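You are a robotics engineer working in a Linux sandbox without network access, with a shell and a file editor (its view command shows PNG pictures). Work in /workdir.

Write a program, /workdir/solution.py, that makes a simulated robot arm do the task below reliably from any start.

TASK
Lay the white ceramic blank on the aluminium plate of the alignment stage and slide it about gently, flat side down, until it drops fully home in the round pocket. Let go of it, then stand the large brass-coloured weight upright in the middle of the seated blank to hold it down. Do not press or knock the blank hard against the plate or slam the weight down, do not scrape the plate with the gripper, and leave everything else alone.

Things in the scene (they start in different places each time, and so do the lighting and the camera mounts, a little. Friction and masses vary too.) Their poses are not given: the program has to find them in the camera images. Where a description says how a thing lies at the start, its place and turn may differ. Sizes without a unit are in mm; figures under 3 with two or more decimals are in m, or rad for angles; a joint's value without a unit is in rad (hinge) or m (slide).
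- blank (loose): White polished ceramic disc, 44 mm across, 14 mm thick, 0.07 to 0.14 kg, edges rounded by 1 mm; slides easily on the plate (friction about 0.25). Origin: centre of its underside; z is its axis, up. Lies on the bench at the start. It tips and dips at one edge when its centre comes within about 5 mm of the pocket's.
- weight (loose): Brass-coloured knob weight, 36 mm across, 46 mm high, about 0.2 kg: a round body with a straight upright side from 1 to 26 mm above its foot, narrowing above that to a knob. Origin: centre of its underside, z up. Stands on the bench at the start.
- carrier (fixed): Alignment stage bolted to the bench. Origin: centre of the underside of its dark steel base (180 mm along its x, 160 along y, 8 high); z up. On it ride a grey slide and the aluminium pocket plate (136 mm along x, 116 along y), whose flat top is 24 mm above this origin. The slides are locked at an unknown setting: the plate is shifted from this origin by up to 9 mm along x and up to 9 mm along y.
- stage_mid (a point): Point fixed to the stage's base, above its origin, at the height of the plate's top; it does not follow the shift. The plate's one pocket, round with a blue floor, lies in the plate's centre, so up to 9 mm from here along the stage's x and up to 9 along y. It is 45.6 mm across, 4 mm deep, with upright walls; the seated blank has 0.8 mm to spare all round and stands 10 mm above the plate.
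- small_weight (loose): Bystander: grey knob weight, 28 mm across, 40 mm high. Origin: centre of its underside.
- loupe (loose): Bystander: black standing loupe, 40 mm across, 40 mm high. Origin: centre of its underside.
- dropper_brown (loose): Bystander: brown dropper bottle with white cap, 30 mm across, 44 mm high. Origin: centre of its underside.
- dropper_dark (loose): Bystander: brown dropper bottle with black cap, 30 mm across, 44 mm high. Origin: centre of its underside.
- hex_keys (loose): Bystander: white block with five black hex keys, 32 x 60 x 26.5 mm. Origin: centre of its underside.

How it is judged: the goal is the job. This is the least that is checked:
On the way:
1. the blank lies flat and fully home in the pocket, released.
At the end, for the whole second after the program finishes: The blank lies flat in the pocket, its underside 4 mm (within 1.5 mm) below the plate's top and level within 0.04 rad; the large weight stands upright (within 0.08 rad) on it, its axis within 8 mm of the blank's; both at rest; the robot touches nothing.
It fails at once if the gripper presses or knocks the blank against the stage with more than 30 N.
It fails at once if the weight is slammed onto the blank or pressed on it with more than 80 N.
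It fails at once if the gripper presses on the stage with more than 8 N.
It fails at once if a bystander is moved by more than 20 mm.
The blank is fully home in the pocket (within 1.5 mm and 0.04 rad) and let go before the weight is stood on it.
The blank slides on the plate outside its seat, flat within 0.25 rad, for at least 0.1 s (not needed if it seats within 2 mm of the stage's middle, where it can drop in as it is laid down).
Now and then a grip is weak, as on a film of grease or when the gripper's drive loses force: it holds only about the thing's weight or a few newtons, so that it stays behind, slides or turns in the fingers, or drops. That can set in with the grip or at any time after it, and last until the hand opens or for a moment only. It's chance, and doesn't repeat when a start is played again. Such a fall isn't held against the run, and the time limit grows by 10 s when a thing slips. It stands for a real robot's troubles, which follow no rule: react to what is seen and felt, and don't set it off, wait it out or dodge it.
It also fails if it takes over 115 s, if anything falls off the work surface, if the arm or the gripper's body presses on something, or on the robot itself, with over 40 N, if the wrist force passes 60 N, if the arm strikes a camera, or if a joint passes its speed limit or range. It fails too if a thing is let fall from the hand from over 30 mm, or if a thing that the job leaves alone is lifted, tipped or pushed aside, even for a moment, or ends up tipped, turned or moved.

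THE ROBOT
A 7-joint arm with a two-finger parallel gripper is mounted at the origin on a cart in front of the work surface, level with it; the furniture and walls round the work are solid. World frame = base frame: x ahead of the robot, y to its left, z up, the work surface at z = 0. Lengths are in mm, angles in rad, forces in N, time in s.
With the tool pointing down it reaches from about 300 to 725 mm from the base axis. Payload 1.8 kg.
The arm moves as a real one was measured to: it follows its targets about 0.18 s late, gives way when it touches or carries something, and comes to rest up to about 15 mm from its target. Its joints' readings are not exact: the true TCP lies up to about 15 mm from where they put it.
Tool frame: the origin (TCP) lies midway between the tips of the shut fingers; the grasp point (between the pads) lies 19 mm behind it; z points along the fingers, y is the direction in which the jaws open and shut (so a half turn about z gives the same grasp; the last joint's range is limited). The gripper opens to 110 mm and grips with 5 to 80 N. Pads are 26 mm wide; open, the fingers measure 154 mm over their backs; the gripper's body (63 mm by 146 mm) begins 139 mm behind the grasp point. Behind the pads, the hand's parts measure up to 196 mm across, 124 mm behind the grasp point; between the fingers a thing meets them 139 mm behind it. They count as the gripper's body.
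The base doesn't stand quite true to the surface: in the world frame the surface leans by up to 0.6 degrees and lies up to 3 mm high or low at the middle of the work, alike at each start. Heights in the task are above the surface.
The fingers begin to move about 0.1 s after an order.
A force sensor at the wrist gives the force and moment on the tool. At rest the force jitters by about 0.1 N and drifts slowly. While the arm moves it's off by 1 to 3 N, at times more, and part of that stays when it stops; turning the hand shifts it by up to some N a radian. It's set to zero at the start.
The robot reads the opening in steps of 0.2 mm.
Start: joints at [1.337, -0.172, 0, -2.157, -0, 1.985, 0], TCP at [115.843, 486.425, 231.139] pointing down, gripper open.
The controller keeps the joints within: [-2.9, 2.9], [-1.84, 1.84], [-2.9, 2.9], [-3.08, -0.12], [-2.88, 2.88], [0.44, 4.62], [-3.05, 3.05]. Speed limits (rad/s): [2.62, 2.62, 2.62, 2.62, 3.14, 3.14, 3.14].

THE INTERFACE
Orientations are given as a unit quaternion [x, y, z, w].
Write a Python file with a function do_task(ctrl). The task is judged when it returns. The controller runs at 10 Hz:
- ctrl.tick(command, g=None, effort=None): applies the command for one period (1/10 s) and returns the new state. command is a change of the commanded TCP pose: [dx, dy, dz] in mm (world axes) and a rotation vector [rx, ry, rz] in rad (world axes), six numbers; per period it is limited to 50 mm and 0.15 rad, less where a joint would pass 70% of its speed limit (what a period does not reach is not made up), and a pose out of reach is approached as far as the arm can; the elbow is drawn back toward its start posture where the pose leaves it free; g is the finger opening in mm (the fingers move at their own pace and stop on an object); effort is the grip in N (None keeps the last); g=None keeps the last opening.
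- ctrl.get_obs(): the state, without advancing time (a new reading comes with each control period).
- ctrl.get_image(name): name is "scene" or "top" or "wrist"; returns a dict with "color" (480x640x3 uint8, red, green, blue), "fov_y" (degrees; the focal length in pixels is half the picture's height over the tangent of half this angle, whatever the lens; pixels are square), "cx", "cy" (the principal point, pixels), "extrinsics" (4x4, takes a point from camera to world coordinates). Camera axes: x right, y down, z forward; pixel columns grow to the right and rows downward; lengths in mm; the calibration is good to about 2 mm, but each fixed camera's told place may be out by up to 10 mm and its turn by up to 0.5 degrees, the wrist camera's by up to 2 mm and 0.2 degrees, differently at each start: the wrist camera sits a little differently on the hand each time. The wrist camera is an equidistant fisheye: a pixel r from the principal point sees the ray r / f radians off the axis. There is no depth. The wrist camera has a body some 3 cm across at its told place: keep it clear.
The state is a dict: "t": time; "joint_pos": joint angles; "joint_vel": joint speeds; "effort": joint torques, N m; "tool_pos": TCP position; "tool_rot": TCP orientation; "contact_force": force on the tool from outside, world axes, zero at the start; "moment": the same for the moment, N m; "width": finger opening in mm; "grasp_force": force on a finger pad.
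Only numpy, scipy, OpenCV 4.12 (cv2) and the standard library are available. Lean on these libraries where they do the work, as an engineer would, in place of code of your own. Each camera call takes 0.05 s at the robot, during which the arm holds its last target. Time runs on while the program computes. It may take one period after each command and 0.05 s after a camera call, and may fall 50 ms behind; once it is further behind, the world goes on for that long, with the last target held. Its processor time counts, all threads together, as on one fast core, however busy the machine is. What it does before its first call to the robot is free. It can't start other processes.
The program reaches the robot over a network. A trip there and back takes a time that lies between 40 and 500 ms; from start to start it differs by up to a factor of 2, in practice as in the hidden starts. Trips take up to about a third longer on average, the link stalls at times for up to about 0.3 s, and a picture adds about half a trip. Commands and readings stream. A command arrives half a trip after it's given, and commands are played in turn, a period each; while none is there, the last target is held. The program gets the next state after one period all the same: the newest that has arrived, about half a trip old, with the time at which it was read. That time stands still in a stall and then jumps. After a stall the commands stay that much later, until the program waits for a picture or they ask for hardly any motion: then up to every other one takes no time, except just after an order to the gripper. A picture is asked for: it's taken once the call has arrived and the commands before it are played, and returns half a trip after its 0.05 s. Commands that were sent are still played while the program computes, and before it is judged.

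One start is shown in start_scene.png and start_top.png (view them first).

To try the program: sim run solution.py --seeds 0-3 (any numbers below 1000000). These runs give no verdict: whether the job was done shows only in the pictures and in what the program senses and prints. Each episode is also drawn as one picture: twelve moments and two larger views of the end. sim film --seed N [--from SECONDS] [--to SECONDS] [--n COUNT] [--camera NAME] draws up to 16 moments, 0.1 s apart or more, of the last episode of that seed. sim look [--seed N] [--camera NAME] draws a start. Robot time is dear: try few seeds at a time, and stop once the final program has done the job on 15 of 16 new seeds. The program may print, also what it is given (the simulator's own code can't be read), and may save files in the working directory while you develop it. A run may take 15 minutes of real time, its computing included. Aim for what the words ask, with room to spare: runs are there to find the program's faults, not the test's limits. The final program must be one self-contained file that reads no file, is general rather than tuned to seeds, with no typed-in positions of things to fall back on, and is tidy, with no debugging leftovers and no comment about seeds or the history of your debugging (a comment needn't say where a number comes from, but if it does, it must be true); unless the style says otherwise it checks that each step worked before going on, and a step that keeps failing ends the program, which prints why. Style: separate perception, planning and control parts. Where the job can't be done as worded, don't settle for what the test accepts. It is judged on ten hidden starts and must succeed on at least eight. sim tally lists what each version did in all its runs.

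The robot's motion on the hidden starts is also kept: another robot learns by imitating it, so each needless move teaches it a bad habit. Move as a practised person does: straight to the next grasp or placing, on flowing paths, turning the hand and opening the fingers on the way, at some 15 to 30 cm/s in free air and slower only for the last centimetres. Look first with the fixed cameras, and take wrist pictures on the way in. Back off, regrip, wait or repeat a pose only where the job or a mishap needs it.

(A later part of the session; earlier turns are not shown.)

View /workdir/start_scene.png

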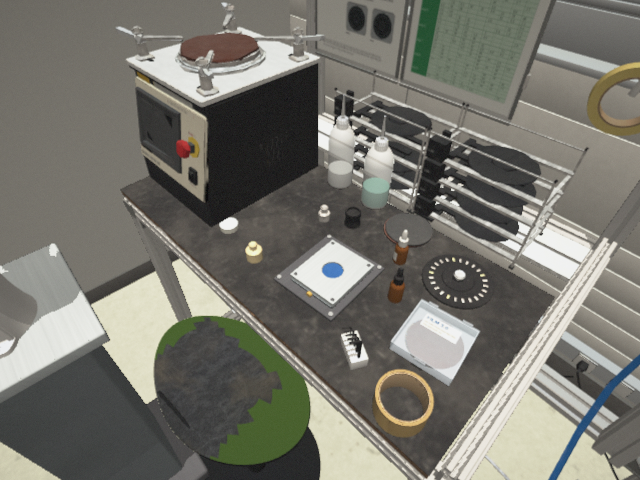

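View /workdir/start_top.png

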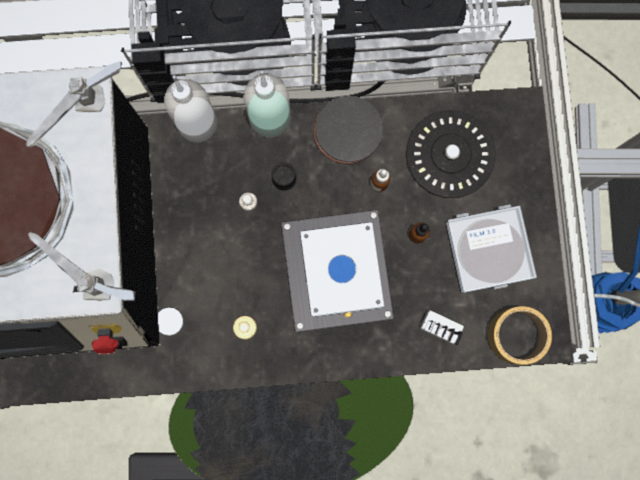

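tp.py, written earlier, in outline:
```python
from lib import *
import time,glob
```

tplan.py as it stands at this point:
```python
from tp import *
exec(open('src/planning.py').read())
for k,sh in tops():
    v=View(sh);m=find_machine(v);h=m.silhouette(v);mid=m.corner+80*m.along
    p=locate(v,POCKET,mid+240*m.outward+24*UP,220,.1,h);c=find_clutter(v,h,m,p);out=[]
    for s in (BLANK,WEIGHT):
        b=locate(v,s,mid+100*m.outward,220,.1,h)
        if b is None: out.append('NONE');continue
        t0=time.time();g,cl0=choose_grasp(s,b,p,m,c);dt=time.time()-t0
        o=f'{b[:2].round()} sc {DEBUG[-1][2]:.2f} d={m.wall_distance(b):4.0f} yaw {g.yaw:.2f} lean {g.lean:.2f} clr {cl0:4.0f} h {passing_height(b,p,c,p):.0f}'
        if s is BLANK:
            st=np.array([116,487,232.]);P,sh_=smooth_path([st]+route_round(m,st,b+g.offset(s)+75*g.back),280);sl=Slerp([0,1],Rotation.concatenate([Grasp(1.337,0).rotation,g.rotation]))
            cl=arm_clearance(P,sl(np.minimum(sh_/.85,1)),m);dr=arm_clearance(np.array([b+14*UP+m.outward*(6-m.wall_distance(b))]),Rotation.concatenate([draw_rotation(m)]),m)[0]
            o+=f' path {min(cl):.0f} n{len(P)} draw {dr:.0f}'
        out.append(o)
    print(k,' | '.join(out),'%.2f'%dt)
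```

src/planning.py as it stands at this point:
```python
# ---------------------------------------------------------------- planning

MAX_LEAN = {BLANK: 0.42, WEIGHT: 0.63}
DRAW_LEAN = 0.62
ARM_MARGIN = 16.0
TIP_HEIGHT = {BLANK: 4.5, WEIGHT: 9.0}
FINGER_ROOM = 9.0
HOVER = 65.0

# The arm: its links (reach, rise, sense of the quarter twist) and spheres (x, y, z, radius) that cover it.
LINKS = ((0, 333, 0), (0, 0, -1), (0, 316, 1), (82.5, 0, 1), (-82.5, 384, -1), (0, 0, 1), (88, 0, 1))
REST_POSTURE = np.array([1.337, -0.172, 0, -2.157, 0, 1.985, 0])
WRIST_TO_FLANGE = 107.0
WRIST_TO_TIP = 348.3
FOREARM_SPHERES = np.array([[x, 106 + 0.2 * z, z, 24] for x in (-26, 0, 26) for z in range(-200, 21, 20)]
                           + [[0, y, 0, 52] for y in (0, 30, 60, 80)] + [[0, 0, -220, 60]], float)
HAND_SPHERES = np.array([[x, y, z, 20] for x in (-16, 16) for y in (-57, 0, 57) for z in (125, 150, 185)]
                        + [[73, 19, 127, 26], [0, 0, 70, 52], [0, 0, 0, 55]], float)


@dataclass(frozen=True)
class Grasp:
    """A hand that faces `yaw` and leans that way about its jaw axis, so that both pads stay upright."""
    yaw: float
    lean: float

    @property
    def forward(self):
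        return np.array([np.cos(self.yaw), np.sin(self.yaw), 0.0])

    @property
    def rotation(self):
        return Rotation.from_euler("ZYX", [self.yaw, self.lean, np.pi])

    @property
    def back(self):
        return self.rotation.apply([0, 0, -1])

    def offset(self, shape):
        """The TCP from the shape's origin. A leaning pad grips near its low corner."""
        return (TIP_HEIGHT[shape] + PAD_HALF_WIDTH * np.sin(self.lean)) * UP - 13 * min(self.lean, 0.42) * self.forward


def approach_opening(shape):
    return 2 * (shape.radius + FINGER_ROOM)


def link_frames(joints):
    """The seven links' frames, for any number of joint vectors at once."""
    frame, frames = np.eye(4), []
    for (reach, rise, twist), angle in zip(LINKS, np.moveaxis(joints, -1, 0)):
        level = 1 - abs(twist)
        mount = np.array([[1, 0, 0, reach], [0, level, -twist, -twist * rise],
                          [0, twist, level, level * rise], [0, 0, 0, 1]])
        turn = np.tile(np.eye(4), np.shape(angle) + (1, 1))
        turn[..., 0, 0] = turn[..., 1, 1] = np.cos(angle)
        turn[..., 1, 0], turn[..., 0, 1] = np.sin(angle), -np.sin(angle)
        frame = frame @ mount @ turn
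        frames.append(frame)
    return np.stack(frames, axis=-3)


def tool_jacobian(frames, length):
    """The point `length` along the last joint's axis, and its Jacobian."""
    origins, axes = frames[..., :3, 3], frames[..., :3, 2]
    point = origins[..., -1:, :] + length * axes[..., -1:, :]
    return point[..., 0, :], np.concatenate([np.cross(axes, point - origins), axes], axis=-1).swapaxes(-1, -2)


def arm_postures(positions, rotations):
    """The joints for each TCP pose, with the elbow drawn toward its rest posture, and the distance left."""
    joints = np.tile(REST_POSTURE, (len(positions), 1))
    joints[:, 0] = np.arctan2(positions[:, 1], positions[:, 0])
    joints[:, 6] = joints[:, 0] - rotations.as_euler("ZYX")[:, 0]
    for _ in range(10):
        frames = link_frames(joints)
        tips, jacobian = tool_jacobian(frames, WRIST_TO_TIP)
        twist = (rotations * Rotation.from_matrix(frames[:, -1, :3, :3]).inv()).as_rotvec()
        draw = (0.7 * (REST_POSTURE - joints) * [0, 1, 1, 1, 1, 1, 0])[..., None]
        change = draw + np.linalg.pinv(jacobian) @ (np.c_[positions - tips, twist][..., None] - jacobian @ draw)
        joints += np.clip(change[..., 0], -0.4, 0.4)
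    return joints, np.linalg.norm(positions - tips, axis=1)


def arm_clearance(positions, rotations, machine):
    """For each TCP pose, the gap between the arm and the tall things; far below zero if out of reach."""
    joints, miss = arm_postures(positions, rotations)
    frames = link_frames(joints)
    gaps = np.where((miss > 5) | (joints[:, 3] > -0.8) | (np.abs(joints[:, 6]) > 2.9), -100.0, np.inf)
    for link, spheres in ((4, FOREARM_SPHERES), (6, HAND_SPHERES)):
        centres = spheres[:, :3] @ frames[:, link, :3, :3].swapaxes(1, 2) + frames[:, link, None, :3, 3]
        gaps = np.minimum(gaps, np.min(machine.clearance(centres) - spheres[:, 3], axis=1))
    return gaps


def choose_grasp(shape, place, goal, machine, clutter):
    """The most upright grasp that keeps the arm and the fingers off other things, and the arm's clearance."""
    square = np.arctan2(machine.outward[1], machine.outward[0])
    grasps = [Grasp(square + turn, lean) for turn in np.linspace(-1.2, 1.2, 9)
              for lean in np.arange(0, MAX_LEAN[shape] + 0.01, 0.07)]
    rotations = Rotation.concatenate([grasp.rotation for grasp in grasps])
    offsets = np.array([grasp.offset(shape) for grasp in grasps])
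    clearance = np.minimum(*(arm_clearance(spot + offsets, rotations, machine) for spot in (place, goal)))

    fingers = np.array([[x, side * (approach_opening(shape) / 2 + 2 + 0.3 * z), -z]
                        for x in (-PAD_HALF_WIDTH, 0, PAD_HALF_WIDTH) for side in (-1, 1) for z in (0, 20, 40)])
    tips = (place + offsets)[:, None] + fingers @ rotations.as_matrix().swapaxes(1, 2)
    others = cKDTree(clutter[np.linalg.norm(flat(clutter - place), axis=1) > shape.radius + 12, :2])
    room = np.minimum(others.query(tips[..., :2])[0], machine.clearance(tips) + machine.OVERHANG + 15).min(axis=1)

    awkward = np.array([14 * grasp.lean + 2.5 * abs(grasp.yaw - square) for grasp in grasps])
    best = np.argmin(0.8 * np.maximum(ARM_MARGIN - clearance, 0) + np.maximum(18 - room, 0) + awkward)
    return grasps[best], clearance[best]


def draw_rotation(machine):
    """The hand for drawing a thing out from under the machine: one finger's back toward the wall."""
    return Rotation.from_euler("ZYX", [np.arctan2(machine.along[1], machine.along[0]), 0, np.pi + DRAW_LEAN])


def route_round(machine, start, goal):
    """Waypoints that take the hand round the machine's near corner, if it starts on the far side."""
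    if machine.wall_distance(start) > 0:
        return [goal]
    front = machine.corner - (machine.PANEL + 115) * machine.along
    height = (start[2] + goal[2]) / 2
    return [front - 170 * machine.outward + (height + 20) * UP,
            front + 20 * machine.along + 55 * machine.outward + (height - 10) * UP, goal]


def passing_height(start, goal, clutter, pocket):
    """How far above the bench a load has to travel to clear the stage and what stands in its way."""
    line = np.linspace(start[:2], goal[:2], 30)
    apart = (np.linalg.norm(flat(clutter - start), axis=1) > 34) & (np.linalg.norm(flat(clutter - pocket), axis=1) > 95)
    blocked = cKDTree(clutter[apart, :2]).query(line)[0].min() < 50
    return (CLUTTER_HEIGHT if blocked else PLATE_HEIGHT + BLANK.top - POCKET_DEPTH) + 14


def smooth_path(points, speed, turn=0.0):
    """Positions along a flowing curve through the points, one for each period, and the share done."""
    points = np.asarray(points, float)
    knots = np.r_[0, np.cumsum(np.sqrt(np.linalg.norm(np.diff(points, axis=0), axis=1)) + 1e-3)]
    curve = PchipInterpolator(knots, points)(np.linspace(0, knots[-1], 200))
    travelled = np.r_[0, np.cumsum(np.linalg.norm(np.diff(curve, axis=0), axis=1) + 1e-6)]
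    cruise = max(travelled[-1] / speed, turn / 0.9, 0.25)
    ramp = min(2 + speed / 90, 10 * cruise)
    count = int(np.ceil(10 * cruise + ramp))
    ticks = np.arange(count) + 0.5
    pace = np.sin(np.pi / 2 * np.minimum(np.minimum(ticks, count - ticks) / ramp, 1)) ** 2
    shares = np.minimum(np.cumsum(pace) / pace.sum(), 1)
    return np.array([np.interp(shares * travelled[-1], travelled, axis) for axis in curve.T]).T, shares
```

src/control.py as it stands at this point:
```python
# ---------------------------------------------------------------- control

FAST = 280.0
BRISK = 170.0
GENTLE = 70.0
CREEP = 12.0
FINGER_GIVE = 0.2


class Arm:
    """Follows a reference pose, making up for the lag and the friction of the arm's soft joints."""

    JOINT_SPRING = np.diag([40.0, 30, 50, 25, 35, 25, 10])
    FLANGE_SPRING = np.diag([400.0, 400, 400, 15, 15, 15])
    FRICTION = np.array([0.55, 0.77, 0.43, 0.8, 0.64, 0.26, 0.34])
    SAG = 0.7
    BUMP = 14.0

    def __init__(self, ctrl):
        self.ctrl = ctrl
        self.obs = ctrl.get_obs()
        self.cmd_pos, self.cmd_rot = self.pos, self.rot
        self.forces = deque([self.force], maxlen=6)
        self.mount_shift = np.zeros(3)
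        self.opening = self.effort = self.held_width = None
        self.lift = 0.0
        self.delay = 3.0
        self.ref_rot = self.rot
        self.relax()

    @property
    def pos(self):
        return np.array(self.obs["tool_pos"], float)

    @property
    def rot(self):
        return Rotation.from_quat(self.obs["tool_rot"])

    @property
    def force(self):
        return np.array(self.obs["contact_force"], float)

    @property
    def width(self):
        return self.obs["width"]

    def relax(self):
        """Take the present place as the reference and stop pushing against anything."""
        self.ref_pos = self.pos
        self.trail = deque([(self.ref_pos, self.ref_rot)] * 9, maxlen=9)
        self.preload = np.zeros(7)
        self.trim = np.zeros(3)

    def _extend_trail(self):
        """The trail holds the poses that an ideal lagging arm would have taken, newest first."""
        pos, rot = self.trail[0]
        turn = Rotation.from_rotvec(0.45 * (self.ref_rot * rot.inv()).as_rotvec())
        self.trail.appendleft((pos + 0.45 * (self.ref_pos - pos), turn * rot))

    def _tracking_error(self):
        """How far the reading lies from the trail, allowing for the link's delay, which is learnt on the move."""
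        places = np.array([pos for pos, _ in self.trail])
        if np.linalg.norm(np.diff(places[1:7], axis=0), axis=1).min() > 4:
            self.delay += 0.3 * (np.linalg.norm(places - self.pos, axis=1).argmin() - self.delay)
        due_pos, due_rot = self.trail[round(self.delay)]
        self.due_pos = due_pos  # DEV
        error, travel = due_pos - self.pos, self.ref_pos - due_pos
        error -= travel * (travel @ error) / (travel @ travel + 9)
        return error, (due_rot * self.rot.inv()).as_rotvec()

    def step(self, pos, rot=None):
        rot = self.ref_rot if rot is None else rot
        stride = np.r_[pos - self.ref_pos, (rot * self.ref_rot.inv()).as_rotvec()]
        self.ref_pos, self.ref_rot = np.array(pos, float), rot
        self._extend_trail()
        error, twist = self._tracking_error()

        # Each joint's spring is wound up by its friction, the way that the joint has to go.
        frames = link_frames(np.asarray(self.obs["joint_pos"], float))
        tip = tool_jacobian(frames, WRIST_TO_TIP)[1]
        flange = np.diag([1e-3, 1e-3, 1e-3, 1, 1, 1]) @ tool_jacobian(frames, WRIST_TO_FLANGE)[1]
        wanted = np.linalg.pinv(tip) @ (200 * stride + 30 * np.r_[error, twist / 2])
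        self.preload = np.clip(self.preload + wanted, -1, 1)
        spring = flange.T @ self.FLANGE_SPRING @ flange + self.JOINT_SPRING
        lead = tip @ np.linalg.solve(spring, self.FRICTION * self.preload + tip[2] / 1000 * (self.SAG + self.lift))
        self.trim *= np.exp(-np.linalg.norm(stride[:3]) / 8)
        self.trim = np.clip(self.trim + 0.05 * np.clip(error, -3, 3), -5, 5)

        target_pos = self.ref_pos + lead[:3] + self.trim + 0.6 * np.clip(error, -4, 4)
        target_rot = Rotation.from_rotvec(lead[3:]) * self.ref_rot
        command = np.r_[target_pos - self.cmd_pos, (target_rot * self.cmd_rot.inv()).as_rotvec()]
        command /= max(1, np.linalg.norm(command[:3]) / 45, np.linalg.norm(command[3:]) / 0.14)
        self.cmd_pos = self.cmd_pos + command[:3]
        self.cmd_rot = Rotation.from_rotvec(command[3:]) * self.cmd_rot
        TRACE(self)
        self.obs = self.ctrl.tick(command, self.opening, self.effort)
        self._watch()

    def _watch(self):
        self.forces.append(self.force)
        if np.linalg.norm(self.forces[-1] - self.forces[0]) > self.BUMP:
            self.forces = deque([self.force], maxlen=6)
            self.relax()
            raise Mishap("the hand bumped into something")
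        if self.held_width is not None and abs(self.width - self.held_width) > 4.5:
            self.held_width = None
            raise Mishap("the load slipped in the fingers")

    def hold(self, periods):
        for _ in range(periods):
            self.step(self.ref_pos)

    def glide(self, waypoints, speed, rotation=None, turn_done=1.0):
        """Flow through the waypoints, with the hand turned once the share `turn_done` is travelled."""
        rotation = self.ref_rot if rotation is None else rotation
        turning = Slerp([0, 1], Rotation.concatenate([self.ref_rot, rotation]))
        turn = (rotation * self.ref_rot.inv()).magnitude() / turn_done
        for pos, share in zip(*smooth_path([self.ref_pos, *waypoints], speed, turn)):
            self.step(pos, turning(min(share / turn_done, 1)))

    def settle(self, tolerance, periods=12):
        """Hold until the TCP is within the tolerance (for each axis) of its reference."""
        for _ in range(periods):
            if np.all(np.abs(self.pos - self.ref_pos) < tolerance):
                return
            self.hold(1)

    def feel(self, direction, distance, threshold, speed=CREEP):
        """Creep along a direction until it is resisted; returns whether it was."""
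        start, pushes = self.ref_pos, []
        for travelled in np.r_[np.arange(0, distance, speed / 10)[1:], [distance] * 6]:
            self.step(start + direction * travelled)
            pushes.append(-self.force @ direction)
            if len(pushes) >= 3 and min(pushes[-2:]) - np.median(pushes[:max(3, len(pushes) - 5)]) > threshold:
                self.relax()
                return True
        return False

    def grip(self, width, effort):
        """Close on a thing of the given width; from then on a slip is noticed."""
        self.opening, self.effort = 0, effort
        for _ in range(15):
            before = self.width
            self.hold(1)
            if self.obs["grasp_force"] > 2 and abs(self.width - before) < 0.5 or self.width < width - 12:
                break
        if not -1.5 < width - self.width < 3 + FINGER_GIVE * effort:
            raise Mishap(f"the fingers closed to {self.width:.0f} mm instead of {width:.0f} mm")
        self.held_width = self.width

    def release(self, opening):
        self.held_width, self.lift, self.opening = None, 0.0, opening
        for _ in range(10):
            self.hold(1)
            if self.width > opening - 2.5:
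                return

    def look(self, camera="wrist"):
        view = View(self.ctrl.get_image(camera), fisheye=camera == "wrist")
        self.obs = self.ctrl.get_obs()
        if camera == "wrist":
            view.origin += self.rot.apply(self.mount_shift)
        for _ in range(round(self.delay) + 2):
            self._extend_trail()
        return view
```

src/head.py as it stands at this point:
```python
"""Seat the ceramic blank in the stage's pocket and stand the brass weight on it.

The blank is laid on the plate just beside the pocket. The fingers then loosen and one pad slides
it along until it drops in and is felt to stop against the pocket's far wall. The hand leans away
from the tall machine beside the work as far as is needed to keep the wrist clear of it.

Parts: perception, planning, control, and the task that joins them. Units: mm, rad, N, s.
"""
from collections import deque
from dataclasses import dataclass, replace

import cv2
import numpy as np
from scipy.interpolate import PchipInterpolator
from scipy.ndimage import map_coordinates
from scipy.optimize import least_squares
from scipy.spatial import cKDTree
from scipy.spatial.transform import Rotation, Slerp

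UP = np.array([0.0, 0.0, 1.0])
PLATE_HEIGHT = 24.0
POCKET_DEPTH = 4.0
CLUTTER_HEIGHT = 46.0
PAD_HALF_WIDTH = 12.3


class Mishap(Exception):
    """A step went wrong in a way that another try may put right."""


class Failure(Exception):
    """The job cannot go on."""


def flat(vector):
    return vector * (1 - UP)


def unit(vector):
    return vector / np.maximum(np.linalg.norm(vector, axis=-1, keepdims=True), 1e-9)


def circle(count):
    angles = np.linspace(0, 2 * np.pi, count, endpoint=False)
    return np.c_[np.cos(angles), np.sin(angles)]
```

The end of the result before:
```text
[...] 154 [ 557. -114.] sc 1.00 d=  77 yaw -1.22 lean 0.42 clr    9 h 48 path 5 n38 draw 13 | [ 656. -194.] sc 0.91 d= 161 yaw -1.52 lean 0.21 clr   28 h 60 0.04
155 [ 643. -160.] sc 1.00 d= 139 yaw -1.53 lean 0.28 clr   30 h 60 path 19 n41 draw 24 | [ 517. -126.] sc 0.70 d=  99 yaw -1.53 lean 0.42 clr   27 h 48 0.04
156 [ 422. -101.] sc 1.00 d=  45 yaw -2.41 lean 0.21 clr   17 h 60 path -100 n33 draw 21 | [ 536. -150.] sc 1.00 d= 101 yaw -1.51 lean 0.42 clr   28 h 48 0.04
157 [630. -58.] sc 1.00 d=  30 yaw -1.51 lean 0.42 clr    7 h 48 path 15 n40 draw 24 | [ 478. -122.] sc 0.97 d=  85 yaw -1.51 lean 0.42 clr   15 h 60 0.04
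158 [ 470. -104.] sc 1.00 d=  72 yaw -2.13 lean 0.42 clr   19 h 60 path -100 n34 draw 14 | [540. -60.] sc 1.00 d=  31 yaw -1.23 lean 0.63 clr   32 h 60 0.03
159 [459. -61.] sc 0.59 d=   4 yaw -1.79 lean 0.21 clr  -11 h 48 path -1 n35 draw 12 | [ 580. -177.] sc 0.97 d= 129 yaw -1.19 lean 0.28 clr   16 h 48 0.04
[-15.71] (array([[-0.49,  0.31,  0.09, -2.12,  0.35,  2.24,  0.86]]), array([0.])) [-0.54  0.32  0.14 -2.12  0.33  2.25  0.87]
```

```bash
cd /workdir; python3 - <<'E'
s=open('src/planning.py').read()
s=s.replace("MAX_LEAN = {BLANK: 0.42, WEIGHT: 0.63}","MAX_LEAN = {BLANK: 0.56, WEIGHT: 0.63}").replace("ARM_MARGIN = 16.0","ARM_MARGIN = 10.0")
s=s.replace("""        return (TIP_HEIGHT[shape] + PAD_HALF_WIDTH * np.sin(self.lean)) * UP - 13 * min(self.lean, 0.42) * self.forward
""","""        corner = max(PAD_HALF_WIDTH - 20 * self.lean, 5.5) * self.forward + TIP_HEIGHT[shape] * UP
        return corner - self.rotation.apply([PAD_HALF_WIDTH, 0, 0])
""")
s=s.replace('''def smooth_path''','''def hand_angles(rotation):
    """Yaw, lean and roll from pointing straight down. Turning by these keeps within the last joint's range."""
    return (rotation * Rotation.from_euler("x", np.pi)).as_euler("ZYX")


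def hand_rotation(angles):
    return Rotation.from_euler("ZYX", angles) * Rotation.from_euler("x", np.pi)


def smooth_path''')
s=s.replace('Rotation.from_euler("ZYX", [self.yaw, self.lean, np.pi])','hand_rotation([self.yaw, self.lean, 0])').replace('Rotation.from_euler("ZYX", [np.arctan2(machine.along[1], machine.along[0]), 0, np.pi + DRAW_LEAN])','hand_rotation([np.arctan2(machine.along[1], machine.along[0]), 0, DRAW_LEAN])').replace('rotations.as_euler("ZYX")[:, 0]','hand_angles(rotations)[:, 0]')
open('src/planning.py','w').write(s)
s=open('src/control.py').read()
a=s.index("        rotation = self.ref_rot if rotation is None");b=s.index("    def settle")
s=s[:a]+'''        angles = hand_angles(self.ref_rot)
        turn = np.zeros(3) if rotation is None else hand_angles(rotation) - angles
        for pos, share in zip(*smooth_path([self.ref_pos, *waypoints], speed, np.linalg.norm(turn) / turn_done)):
            self.step(pos, hand_rotation(angles + turn * min(share / turn_done, 1)))

'''+s[b:]
open('src/control.py','w').write(s)
E
sed -i 's/import Rotation, Slerp/import Rotation/' src/head.py
cat > tres.py <<'E'
from tp import *
def wview(PICS,i):
    o=PICS[1][2];sh=wrist_mount_shift(View(PICS[1][1],True),o['tool_pos'],R.from_quat(o['tool_rot']),o['width'])
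    v=View(PICS[i][1],True);v.origin+=R.from_quat(PICS[i][2]['tool_rot']).apply(sh);return v
def resid(v,shape,p):
    img,_=appearance(v,shape);st=np.arange(-2.5,2.6,.25);b=outline(v,shape,p);pr=sample(img,b[:,None]+st[:,None]*NORMALS[:,None]);f=np.maximum(-np.diff(pr),0)
    return f@(st[1:]-.125)/f.sum(1)
if __name__=='__main__':
  S=[];ims=[]
  for k,b,p in ((10895,[432.8,-125.4,0],[542.7,-272.5,19.2]),(2262,[509.5,-239.5,0],[548.3,-362.7,17.7])):
    LOG,REF,PICS=pickle.load(open(f'data/r{k}.pkl','rb'))
    for i,shape,x,z in ((2,BLANK,b,0.3),(3,POCKET,p,24.3)):
        v=wview(PICS,i);x=v.on_level(v.project(np.array(x)),z);x=locate(v,shape,x,5,.01)
        S.append((shape.name,np.arange(64.),[resid(v,shape,x)]))
        c=v.project(x).round().astype(int);im=cv2.resize(PICS[i][1]['color'][c[1]-40:c[1]+40,c[0]-40:c[0]+40,::-1],None,fx=6,fy=6,interpolation=0)
        for q in ((outline(v,shape,x)-c+40.5)*6).astype(int): cv2.circle(im,tuple(q),1,(0,0,255),-1)
        ims.append(im)
  plot(S,'m.png',W=1920);cv2.imwrite('m.png',np.vstack([cv2.imread('m.png'),np.hstack(ims)]))
E
python3 tres.py
```

View /workdir/m.png

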